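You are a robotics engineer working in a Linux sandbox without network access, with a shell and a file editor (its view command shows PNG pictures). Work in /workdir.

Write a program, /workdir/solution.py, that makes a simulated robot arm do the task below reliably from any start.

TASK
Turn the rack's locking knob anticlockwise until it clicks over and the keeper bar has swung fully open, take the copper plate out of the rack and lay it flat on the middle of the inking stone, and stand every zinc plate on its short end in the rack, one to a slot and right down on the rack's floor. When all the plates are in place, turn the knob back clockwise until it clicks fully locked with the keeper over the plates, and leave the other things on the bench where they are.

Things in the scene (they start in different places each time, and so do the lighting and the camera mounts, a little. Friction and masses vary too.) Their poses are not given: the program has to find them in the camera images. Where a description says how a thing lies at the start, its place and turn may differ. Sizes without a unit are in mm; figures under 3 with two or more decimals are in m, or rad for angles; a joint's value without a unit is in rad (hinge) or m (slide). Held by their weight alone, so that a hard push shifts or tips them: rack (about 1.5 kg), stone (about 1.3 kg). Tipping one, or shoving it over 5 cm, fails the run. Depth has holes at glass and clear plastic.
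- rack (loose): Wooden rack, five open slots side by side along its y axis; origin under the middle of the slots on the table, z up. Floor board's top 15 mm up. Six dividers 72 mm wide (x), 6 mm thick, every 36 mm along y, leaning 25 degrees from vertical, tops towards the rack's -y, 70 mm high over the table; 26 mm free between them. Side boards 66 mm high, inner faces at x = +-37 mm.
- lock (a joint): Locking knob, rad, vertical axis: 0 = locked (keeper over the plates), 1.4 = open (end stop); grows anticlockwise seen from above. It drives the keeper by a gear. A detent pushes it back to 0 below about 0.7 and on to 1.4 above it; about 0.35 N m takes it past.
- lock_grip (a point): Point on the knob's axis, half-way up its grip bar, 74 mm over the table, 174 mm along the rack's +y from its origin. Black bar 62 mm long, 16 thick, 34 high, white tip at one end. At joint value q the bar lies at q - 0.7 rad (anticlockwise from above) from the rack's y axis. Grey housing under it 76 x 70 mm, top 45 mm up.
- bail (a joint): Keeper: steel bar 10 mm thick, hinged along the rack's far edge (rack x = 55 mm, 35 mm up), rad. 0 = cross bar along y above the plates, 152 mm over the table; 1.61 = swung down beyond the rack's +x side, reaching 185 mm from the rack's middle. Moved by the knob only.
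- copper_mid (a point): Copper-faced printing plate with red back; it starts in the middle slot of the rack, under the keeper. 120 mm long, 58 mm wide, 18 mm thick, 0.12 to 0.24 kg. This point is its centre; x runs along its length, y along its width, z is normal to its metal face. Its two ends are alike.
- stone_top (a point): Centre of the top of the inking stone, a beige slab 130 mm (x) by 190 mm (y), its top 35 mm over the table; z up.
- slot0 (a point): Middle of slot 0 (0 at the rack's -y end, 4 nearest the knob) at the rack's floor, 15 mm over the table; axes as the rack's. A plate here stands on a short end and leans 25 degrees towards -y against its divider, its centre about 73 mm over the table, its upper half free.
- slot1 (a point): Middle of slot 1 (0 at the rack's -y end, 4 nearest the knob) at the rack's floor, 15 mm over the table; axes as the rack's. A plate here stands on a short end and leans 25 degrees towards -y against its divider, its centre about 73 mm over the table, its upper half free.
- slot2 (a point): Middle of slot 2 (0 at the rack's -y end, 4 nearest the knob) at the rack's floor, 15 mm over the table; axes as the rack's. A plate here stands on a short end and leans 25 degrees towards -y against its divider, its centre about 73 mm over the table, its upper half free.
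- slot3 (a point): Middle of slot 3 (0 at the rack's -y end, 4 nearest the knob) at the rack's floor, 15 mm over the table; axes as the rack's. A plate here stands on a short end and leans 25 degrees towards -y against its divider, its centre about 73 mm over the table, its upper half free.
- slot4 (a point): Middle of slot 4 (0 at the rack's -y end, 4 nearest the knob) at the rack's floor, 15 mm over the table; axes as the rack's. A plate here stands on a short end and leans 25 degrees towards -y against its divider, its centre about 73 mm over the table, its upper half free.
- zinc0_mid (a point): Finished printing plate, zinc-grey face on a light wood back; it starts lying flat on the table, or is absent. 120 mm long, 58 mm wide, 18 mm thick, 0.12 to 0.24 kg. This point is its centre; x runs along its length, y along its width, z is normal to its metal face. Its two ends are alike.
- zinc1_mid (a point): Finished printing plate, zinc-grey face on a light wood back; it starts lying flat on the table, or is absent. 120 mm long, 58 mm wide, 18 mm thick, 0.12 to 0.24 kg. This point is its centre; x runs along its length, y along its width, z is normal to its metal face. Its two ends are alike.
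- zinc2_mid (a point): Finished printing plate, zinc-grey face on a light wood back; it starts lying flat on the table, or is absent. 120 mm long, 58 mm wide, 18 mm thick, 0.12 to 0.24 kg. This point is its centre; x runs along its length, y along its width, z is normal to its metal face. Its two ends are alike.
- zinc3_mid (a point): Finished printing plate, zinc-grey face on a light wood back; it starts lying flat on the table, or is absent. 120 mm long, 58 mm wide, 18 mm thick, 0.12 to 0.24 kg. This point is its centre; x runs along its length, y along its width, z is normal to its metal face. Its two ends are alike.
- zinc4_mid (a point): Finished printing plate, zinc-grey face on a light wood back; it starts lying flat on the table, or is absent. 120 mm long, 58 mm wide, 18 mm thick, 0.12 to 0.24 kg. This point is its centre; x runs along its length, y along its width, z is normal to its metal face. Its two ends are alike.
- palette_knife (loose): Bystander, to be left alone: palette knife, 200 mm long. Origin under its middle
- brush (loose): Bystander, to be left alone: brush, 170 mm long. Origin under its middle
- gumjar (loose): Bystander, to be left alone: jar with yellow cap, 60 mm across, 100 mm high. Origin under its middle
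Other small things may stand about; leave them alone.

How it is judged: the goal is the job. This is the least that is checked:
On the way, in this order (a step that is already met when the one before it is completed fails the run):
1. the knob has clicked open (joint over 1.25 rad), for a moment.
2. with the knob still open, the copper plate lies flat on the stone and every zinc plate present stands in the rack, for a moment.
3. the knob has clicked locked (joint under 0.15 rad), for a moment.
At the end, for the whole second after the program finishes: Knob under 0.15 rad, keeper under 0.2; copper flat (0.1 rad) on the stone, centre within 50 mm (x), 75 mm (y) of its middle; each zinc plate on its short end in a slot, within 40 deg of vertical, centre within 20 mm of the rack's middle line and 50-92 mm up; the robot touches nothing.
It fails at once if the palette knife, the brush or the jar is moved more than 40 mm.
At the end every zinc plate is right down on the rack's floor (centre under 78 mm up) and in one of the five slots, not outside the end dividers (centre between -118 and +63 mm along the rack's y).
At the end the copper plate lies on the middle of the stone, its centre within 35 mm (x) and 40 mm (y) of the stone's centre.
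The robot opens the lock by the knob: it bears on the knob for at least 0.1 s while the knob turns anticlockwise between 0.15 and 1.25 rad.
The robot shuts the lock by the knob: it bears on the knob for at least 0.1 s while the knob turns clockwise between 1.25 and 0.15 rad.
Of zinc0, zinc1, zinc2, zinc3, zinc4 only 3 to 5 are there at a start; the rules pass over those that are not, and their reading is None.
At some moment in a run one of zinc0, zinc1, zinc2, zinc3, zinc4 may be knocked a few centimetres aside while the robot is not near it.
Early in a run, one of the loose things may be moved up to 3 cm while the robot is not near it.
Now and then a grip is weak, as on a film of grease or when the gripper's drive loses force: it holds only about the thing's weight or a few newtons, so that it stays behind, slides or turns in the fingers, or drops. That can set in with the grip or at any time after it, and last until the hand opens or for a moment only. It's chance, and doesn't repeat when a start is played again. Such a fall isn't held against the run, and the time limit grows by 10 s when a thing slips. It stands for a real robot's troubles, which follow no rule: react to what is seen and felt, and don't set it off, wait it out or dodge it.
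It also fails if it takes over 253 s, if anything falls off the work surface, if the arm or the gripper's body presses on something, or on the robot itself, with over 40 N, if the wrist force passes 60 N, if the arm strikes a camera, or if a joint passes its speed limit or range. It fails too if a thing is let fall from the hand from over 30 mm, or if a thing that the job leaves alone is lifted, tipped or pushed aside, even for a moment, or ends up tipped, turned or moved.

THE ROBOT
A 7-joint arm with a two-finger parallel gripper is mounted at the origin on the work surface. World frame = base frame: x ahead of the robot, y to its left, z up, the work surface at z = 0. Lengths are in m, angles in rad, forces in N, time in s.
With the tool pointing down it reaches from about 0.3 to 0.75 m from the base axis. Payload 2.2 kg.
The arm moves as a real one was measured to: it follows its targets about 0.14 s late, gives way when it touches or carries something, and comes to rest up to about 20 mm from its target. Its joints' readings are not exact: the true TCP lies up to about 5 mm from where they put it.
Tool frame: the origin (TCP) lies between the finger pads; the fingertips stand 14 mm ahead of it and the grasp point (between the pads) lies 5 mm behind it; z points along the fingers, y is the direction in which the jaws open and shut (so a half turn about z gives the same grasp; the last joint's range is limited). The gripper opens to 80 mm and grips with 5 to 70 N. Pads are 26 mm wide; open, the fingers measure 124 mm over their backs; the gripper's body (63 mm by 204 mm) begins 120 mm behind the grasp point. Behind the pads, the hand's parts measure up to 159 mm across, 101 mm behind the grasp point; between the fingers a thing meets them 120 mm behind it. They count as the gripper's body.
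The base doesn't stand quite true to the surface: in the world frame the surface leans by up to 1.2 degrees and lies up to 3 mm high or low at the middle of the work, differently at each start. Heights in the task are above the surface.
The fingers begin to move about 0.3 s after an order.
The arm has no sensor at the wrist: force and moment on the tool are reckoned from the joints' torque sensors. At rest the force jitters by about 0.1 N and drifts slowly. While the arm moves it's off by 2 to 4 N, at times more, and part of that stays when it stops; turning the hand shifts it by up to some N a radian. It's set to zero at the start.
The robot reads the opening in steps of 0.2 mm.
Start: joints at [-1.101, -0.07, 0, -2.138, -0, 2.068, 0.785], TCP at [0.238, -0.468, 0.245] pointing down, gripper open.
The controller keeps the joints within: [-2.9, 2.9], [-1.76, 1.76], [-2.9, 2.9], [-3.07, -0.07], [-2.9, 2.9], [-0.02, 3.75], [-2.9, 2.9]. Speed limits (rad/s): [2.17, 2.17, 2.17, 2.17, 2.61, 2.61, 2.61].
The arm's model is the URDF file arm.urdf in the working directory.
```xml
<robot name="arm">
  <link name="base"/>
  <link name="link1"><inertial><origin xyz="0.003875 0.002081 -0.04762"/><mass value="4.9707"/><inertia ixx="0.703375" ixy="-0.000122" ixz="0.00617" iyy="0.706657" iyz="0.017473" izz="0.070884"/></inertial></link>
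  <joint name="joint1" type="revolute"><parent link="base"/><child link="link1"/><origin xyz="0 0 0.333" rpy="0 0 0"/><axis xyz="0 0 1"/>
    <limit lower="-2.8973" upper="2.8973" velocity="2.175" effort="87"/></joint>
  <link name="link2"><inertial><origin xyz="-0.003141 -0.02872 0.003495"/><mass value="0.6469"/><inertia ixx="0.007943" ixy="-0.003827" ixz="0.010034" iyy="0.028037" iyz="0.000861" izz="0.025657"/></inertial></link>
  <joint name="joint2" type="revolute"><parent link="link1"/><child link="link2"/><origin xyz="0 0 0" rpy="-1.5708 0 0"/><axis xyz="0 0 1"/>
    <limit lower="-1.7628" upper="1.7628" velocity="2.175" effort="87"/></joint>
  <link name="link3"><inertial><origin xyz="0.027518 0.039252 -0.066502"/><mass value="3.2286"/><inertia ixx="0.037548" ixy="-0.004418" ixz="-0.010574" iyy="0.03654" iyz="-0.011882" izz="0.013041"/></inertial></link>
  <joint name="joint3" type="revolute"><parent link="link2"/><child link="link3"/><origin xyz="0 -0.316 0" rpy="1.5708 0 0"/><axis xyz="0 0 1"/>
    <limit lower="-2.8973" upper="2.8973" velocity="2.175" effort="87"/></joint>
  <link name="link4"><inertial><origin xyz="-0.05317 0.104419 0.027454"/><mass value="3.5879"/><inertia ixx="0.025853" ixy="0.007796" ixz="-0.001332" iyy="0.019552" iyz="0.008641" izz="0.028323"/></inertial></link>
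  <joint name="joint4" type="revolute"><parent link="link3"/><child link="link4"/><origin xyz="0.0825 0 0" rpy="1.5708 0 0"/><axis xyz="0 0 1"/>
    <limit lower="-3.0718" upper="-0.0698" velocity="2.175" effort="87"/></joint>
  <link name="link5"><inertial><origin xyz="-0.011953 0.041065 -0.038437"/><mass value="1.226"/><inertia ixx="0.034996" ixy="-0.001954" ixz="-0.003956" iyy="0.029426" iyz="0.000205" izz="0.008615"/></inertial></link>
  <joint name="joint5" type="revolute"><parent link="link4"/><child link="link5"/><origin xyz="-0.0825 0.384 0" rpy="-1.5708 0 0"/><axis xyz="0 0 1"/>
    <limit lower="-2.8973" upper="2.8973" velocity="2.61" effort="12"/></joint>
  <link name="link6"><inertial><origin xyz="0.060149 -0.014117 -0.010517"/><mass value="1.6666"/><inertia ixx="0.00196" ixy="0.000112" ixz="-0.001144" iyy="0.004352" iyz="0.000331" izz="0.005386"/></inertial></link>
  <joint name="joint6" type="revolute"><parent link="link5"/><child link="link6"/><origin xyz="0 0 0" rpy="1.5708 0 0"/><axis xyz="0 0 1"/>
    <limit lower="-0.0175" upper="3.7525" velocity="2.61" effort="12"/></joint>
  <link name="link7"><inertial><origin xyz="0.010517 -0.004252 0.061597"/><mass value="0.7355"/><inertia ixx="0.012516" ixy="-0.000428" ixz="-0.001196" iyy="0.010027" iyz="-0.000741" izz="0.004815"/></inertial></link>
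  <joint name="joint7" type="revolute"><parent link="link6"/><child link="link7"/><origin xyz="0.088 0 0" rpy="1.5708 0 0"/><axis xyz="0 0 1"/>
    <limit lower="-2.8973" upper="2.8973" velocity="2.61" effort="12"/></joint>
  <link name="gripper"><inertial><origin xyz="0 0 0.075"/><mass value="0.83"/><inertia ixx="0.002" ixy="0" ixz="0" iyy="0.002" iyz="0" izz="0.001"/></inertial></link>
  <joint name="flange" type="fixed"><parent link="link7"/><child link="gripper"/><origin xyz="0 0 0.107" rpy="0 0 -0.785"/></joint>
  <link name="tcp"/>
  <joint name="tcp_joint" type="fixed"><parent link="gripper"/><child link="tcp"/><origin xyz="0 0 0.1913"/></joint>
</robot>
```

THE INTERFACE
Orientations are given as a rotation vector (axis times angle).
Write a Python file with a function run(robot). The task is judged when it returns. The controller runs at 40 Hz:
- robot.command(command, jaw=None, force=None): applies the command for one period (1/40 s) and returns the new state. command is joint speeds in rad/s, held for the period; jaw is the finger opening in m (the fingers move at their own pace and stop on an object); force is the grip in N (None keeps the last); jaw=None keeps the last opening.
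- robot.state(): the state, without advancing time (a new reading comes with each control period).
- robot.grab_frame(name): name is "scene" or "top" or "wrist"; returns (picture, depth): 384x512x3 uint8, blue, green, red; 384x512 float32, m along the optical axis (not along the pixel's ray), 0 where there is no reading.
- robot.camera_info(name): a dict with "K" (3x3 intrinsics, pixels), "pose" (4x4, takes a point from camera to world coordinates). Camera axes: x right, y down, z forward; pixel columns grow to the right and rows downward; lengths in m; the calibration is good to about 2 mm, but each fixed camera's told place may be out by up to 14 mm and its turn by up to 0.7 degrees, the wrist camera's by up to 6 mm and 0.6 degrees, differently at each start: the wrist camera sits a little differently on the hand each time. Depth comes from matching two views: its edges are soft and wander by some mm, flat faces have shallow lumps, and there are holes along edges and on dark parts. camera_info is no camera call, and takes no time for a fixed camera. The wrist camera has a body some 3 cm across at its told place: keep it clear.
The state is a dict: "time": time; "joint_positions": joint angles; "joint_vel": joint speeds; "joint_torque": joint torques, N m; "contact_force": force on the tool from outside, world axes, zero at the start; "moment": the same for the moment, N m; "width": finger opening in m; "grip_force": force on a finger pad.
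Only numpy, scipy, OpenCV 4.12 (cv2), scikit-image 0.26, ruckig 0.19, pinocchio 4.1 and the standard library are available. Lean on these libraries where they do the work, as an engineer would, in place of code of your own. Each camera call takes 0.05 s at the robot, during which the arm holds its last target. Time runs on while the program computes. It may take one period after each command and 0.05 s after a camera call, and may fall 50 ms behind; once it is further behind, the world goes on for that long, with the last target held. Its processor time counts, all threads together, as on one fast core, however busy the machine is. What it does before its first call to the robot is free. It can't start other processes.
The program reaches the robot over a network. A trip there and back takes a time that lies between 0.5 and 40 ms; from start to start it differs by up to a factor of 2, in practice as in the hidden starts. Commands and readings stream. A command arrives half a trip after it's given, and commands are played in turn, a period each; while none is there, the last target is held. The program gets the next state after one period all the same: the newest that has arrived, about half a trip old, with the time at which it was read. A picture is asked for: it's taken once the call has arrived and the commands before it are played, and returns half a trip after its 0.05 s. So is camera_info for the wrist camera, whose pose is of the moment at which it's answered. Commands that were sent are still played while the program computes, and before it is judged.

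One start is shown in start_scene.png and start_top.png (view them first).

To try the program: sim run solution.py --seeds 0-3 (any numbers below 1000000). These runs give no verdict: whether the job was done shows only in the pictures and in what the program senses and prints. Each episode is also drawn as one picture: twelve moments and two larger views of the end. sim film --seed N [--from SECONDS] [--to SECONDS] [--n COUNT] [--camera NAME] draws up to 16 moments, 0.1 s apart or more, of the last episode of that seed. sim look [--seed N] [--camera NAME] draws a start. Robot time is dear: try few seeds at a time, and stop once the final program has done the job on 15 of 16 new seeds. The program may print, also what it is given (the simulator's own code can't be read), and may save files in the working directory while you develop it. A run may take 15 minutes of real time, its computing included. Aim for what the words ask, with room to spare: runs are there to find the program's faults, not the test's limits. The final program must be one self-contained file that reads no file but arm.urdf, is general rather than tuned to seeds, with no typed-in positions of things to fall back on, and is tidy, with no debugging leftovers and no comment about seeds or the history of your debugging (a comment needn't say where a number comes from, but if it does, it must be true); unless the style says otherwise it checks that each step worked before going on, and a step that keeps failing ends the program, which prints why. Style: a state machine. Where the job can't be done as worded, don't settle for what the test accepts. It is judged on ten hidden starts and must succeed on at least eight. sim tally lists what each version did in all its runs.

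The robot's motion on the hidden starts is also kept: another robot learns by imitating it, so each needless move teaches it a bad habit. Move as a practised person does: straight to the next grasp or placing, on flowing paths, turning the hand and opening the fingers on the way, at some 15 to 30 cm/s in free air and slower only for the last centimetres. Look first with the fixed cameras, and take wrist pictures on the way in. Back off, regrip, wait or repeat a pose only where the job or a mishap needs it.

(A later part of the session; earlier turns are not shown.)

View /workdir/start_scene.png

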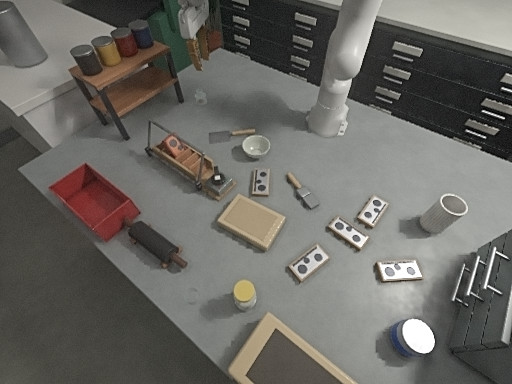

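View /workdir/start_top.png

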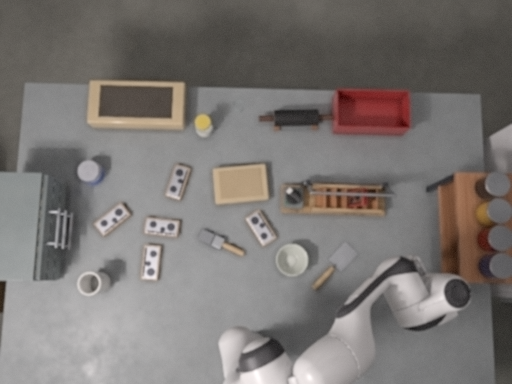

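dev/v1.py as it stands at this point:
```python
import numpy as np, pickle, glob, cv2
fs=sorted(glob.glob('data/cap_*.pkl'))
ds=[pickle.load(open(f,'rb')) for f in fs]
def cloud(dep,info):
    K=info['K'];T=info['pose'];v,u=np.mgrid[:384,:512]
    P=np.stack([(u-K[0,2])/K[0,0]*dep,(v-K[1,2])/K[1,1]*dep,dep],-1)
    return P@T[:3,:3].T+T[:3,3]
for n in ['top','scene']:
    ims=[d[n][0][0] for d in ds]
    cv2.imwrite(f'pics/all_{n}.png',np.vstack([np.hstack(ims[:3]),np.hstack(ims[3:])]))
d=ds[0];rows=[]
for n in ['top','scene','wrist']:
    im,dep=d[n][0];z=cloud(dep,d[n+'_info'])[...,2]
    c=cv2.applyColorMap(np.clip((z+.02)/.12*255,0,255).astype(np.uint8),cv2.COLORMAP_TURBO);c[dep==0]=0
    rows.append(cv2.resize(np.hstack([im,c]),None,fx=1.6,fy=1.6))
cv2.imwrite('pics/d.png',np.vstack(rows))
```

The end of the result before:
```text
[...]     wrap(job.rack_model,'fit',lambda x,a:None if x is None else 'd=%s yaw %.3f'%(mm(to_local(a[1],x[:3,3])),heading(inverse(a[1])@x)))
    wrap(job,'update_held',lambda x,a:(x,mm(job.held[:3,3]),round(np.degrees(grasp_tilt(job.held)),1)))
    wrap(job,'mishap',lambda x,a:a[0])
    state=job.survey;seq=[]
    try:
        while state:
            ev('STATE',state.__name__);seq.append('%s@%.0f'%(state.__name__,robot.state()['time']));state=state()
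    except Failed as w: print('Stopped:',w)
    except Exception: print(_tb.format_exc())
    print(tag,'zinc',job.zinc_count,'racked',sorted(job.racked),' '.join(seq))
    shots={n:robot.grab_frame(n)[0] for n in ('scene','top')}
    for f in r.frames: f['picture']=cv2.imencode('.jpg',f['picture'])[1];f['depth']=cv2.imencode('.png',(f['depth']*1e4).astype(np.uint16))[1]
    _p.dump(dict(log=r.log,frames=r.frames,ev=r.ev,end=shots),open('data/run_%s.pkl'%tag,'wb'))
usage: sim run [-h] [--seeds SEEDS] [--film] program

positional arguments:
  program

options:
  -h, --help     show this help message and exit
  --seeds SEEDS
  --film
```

```bash
cd /workdir && sim run solution.py --seeds 100-103
```

```text
seed 100: ran (49.95 s, 0.74 s of it while the program computed)
  peaks (forces smoothed over 0.04 s; joint_speed as a share of its limit): {'wrist_N': 5.05, 'joint_speed': 0.62}
seed 101: ran (48.94 s, 1.09 s of it while the program computed)
  peaks (forces smoothed over 0.04 s; joint_speed as a share of its limit): {'wrist_N': 6.29, 'joint_speed': 0.58}
seed 102: ran (71.47 s, 1.14 s of it while the program computed)
  peaks (forces smoothed over 0.04 s; joint_speed as a share of its limit): {'wrist_N': 4.24, 'joint_speed': 0.59}
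seed 103: ran (67.41 s, 1.38 s of it while the program computed)
  peaks (forces smoothed over 0.04 s; joint_speed as a share of its limit): {'wrist_N': 16.64, 'joint_speed': 0.56}
  printed:
    28.3 s: the plate slips or snags as it is lifted
seed 100 drawn, picture: /workdir/pics/film_54_100.png
seed 101 drawn, picture: /workdir/pics/film_54_101.png
seed 102 drawn, picture: /workdir/pics/film_54_102.png
seed 103 drawn, picture: /workdir/pics/film_54_103.png
4 run
```

View /workdir/pics/film_54_100.png

View /workdir/pics/film_54_101.png

View /workdir/pics/film_54_102.png

View /workdir/pics/film_54_103.png

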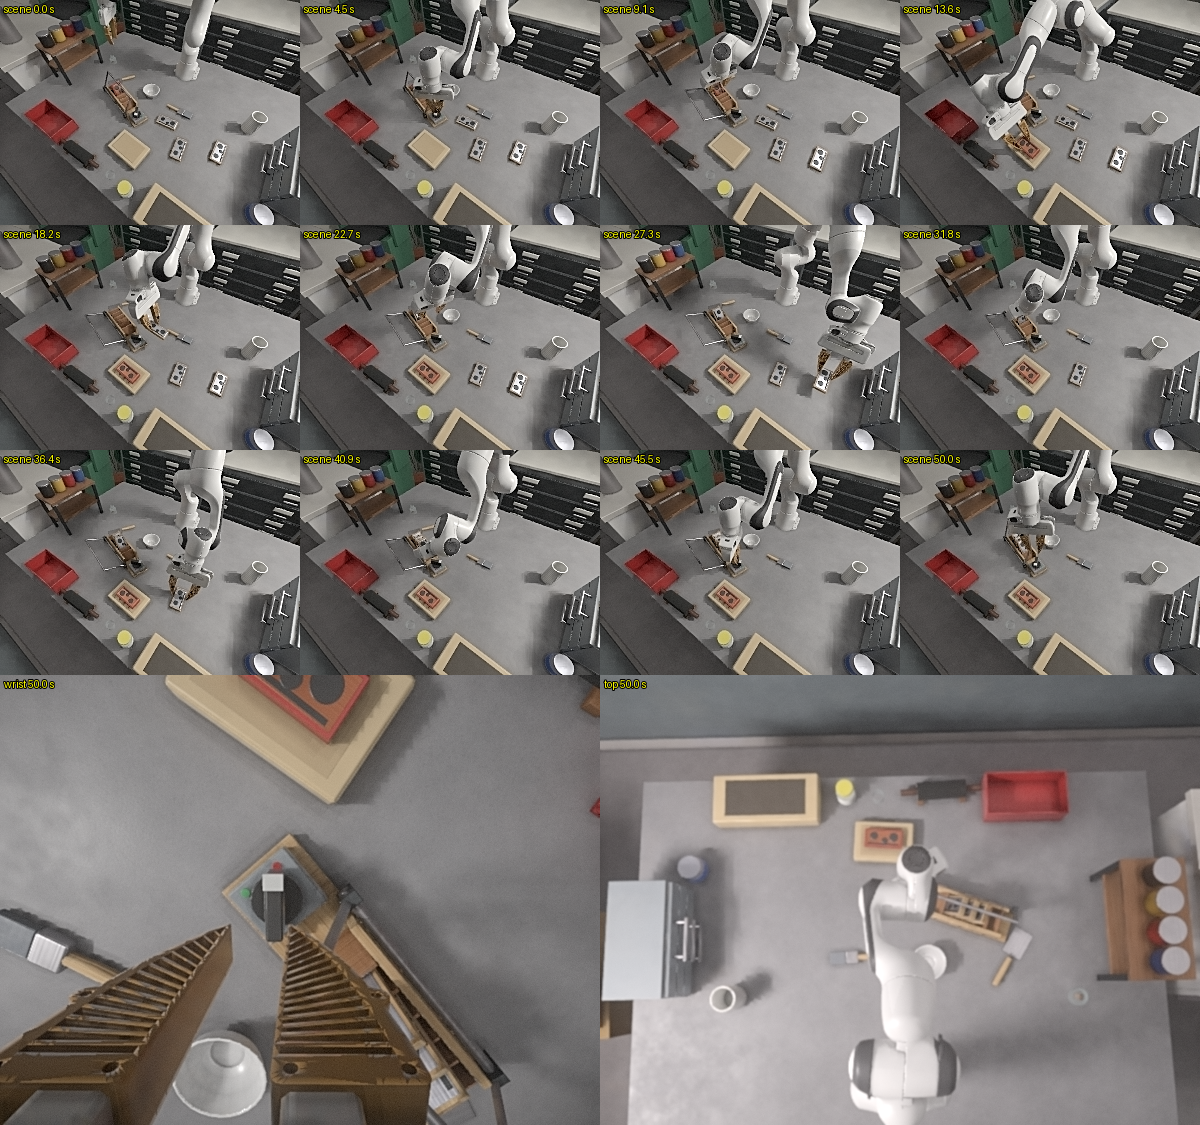

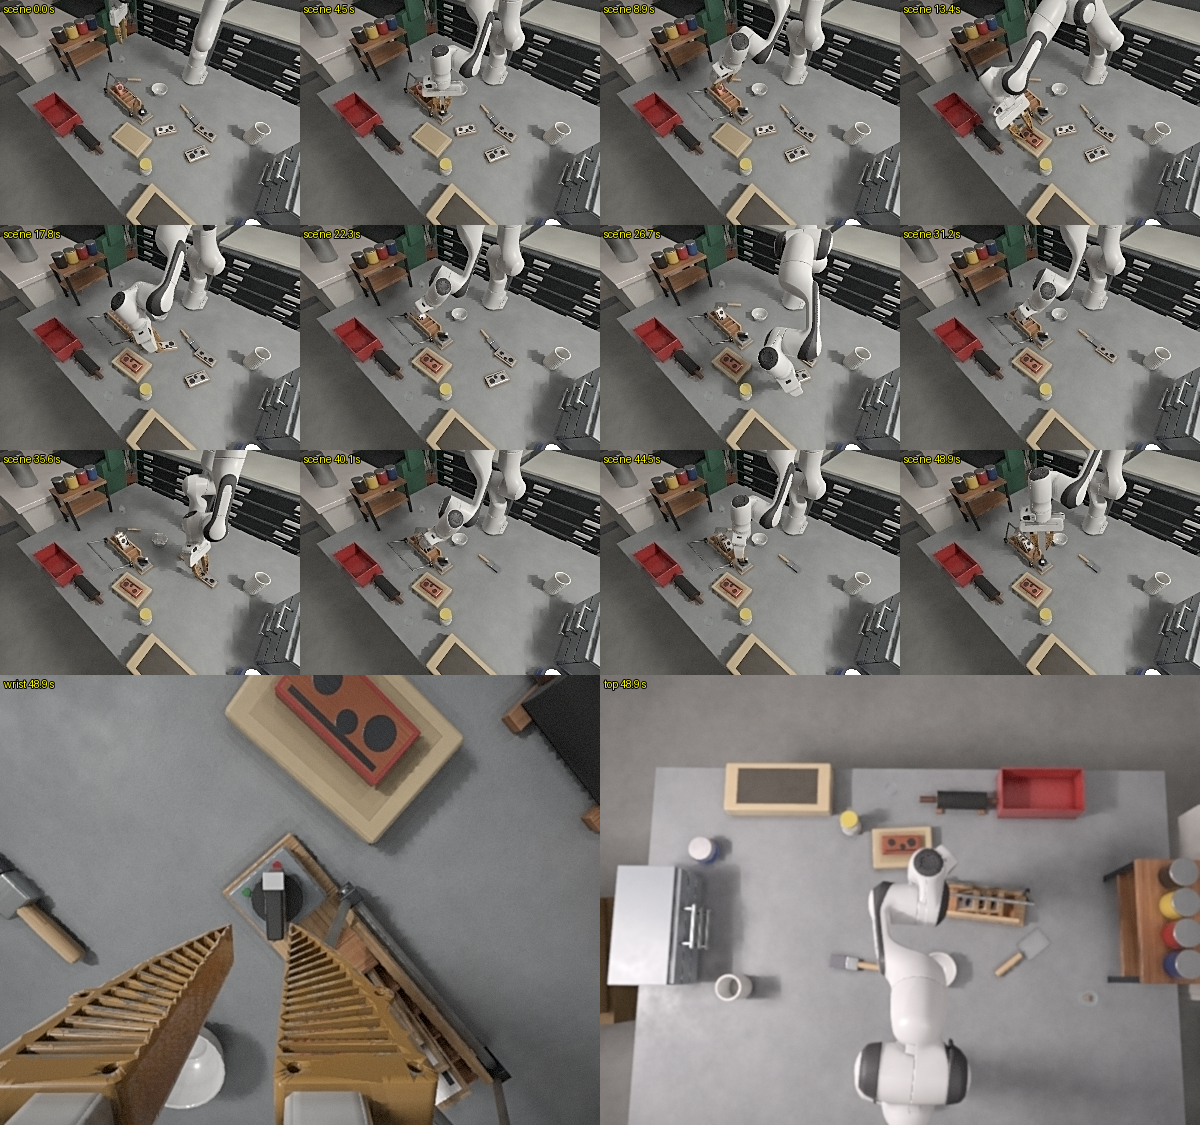

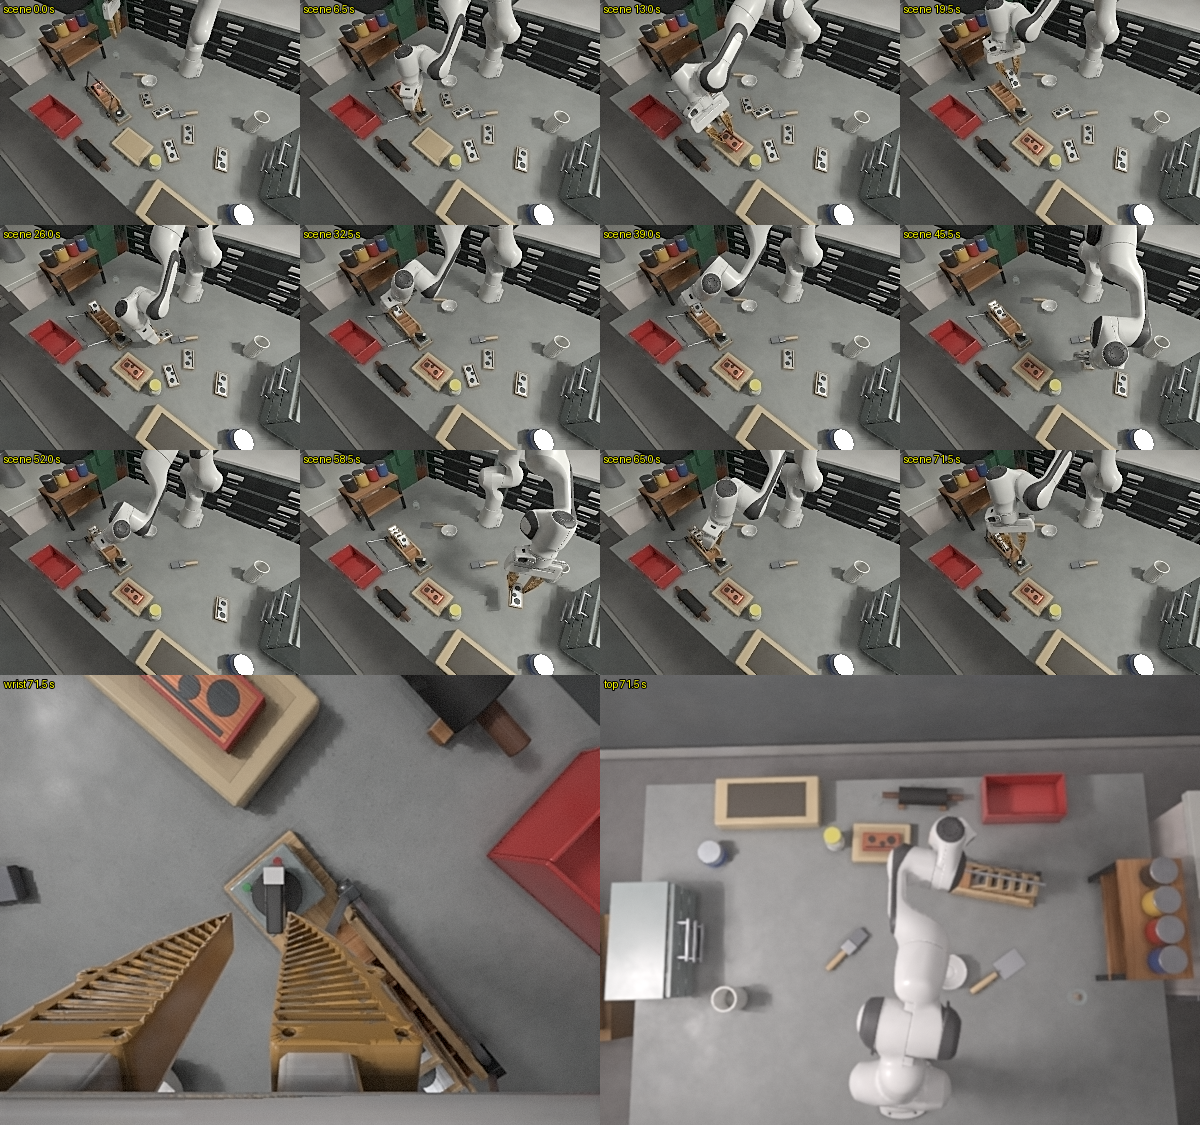

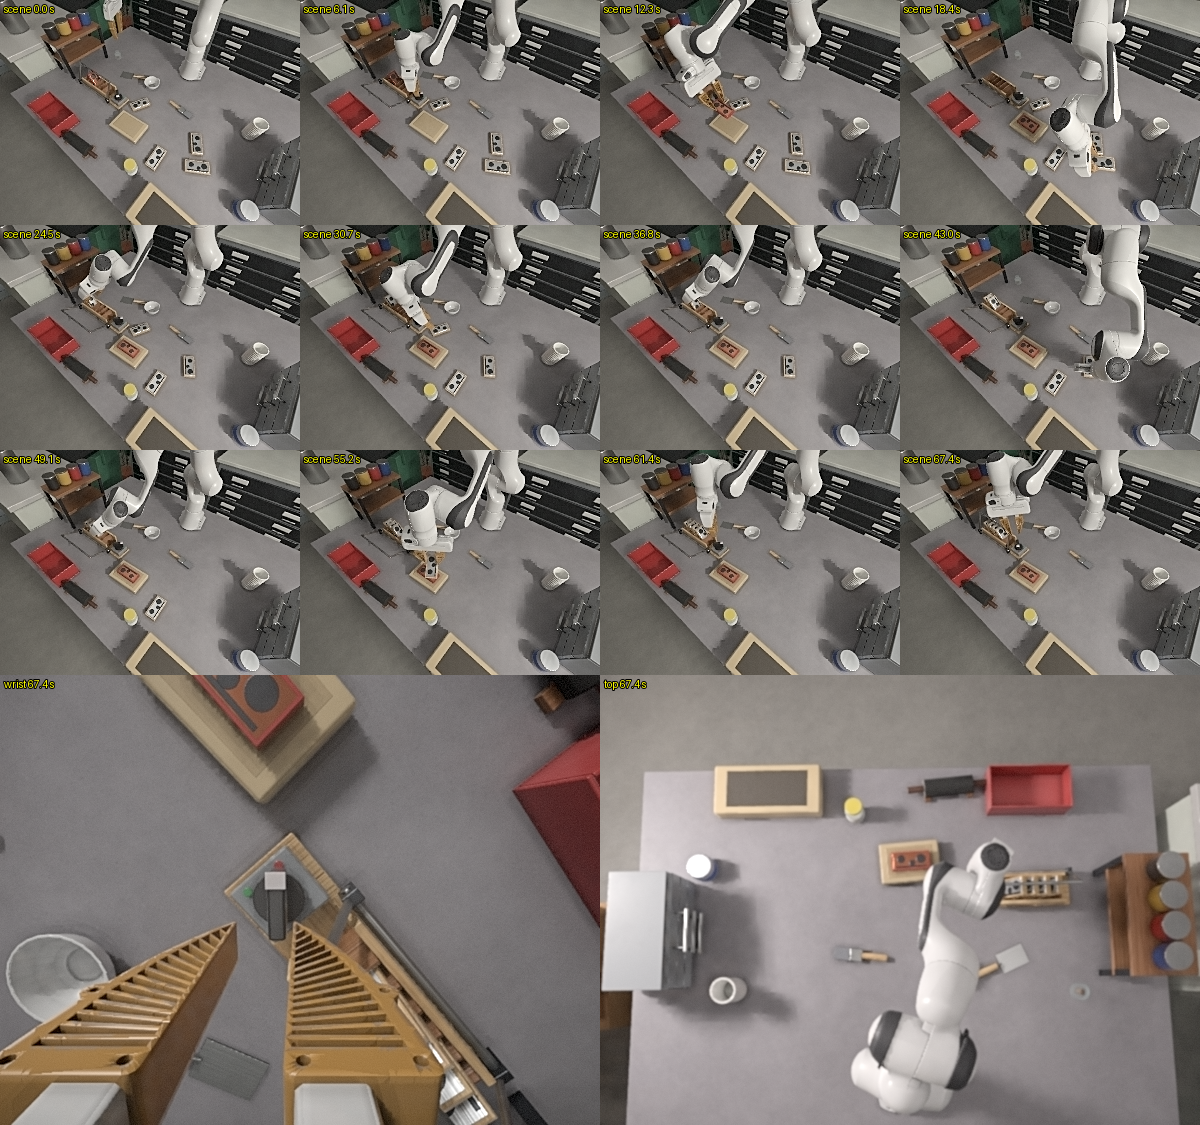

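```bash
cd /workdir && sim film --seed 103 --from 26.5 --to 31 --n 16 --camera wrist; sim tally | tail -2
```

```text
picture: /workdir/pics/part_3_103.png
version 13, dev/edge.py: 1 runs, on seeds 1; peak wrist force 11 N, highest fall 8 mm, largest shift of a thing to be left alone 12 mm
version 14, solution.py as it stands: 4 runs, on seeds 100-103; peak wrist force 17 N, highest fall 0 mm, largest shift of a thing to be left alone 28 mm
```

View /workdir/pics/part_3_103.png

```bash
cd /workdir && sim film --help; sim tally --help; for s in 100 101 102 103; do sim film --seed $s --n 4 --camera scene; done
```

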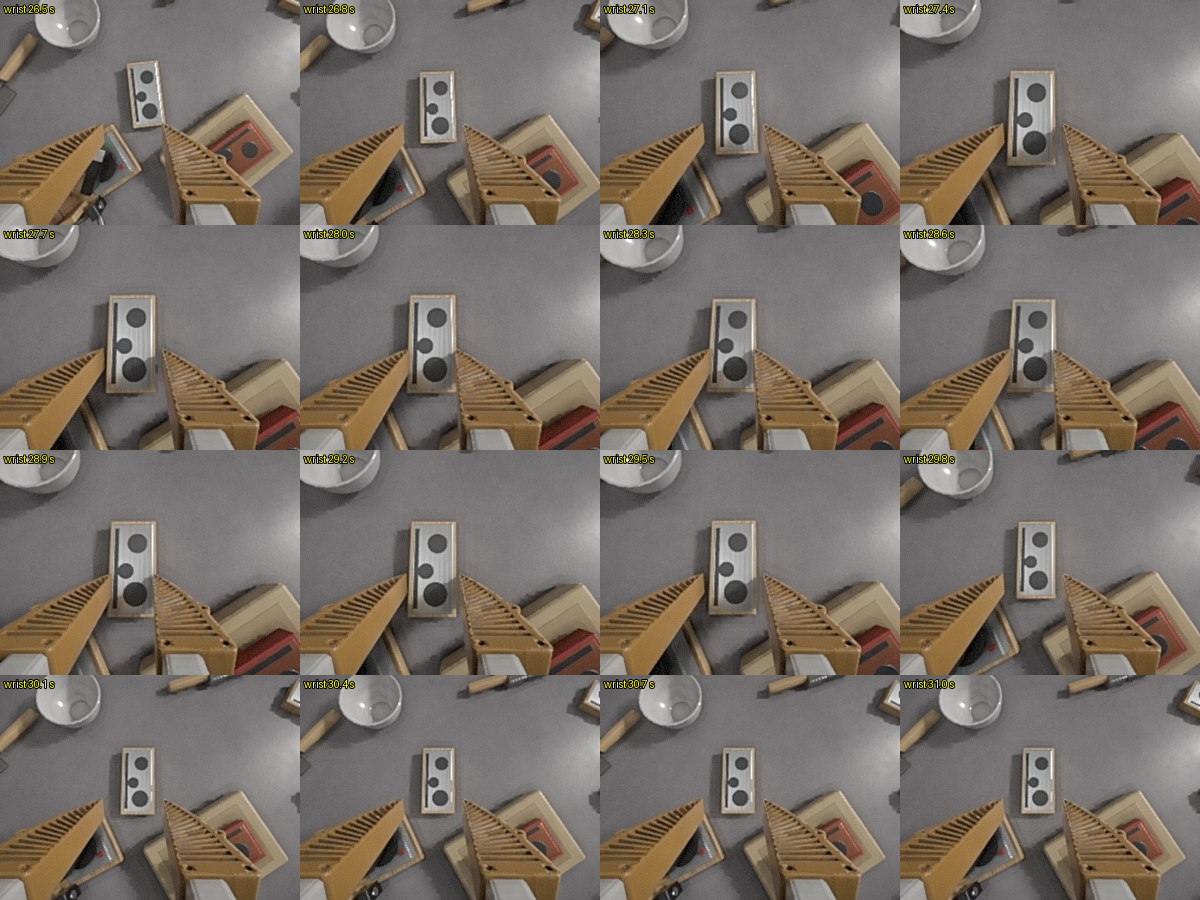

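```text
usage: sim film [-h] [--seed SEED] [--from START] [--to STOP] [--n N]
                [--camera CAMERA]

options:
  -h, --help       show this help message and exit
  --seed SEED
  --from START
  --to STOP
  --n N
  --camera CAMERA
usage: sim tally [-h] [program]

positional arguments:
  program

options:
  -h, --help  show this help message and exit
picture: /workdir/pics/part_4_100.png
picture: /workdir/pics/part_5_101.png
picture: /workdir/pics/part_6_102.png
picture: /workdir/pics/part_7_103.png
```

```bash
cd /workdir && for s in 100 101 102 103; do sim film --seed $s --n 2 --camera scene; done; python -c "
import cv2,glob
for f in sorted(glob.glob('pics/part_*_10?.png')): print(f,cv2.imread(f).shape)"
```

```text
picture: /workdir/pics/part_8_100.png
picture: /workdir/pics/part_9_101.png
picture: /workdir/pics/part_10_102.png
picture: /workdir/pics/part_11_103.png
pics/part_10_102.png (450, 1200, 3)
pics/part_11_103.png (450, 1200, 3)
pics/part_3_103.png (900, 1200, 3)
pics/part_4_100.png (900, 1200, 3)
pics/part_5_101.png (900, 1200, 3)
pics/part_6_102.png (900, 1200, 3)
pics/part_7_103.png (900, 1200, 3)
pics/part_8_100.png (450, 1200, 3)
pics/part_9_101.png (450, 1200, 3)
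```

```bash
cd /workdir && cat > dev/diff.py <<'EOF'
import cv2,sys,subprocess,numpy as np
out=[]
for s in sys.argv[1:]:
    f=subprocess.run(['sim','film','--seed',s,'--n','2','--camera','scene'],capture_output=True,text=True).stdout.split()[-1]
    im=cv2.imread(f);a,b=(cv2.cvtColor(x,cv2.COLOR_BGR2GRAY) for x in (im[:,:600],im[:,600:]))
    d=np.dstack([b,b,a]);cv2.putText(d,s,(10,440),0,1,(0,255,255),2);out.append(d)
while len(out)%2: out.append(out[0]*0)
cv2.imwrite('pics/d.png',np.vstack([np.hstack(out[i:i+2]) for i in range(0,len(out),2)]))
EOF
python dev/diff.py 100 101 102 103
```

View /workdir/pics/d.png

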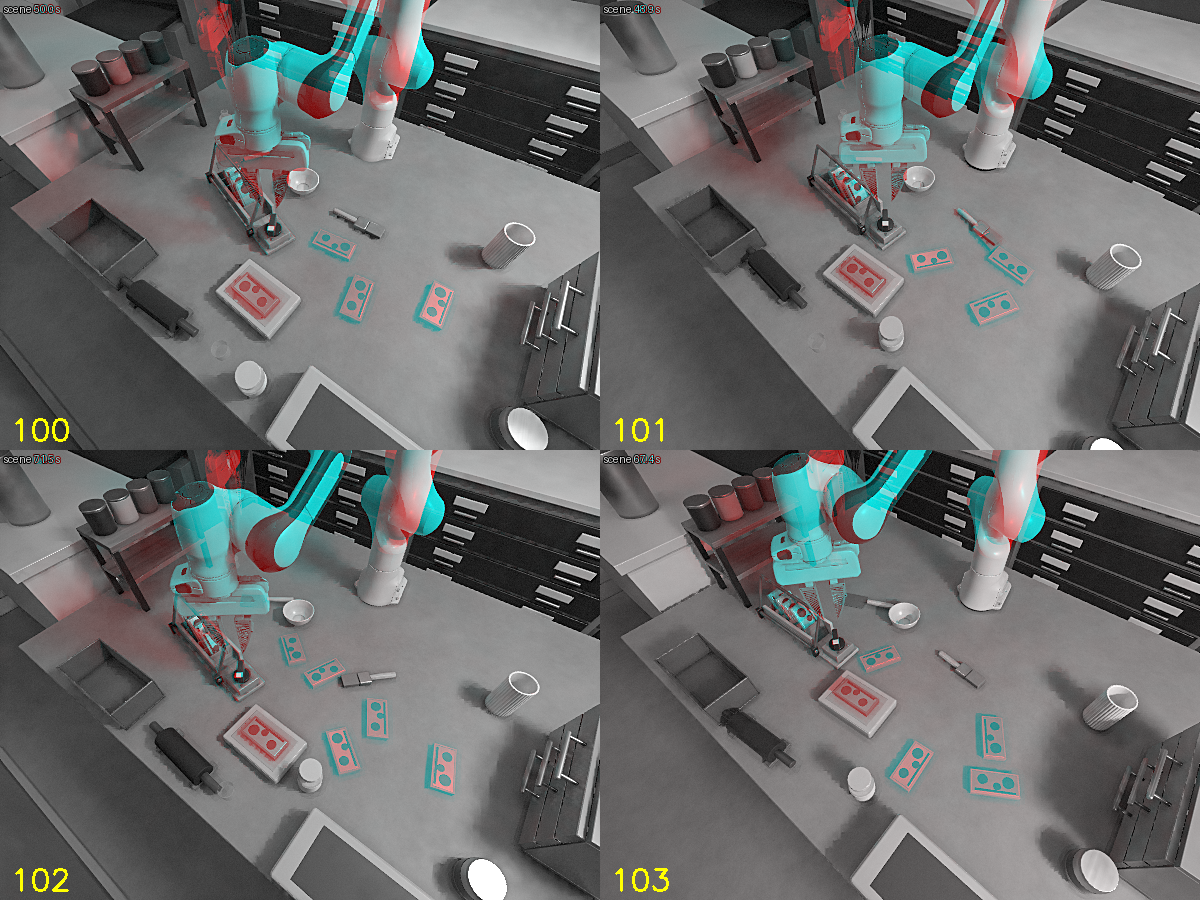

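```bash
cd /workdir && cat > dev/crop.py <<'EOF'
import cv2,sys,subprocess,numpy as np
s,t0,t1,x,y=sys.argv[1],*map(float,sys.argv[2:6])
out=[]
ts=np.linspace(t0,t1,12)
for i in range(0,12,2):
    f=subprocess.run(['sim','film','--seed',s,'--n','2','--from',str(ts[i]),'--to',str(ts[i+1]),'--camera','scene'],capture_output=True,text=True).stdout.split()[-1]
    im=cv2.imread(f)
    for k,a in enumerate((im[:,:600],im[:,600:])):
        c=cv2.resize(a[int(y)-60:int(y)+60,int(x)-60:int(x)+60],(300,300),interpolation=cv2.INTER_CUBIC);cv2.putText(c,'%.1f'%ts[i+k],(5,20),0,.7,(0,255,255),2);out.append(c)
cv2.imwrite('pics/d.png',np.vstack([np.hstack(out[i:i+4]) for i in range(0,12,4)]))
EOF
python dev/crop.py 101 0 44 385 240
```

View /workdir/pics/d.png

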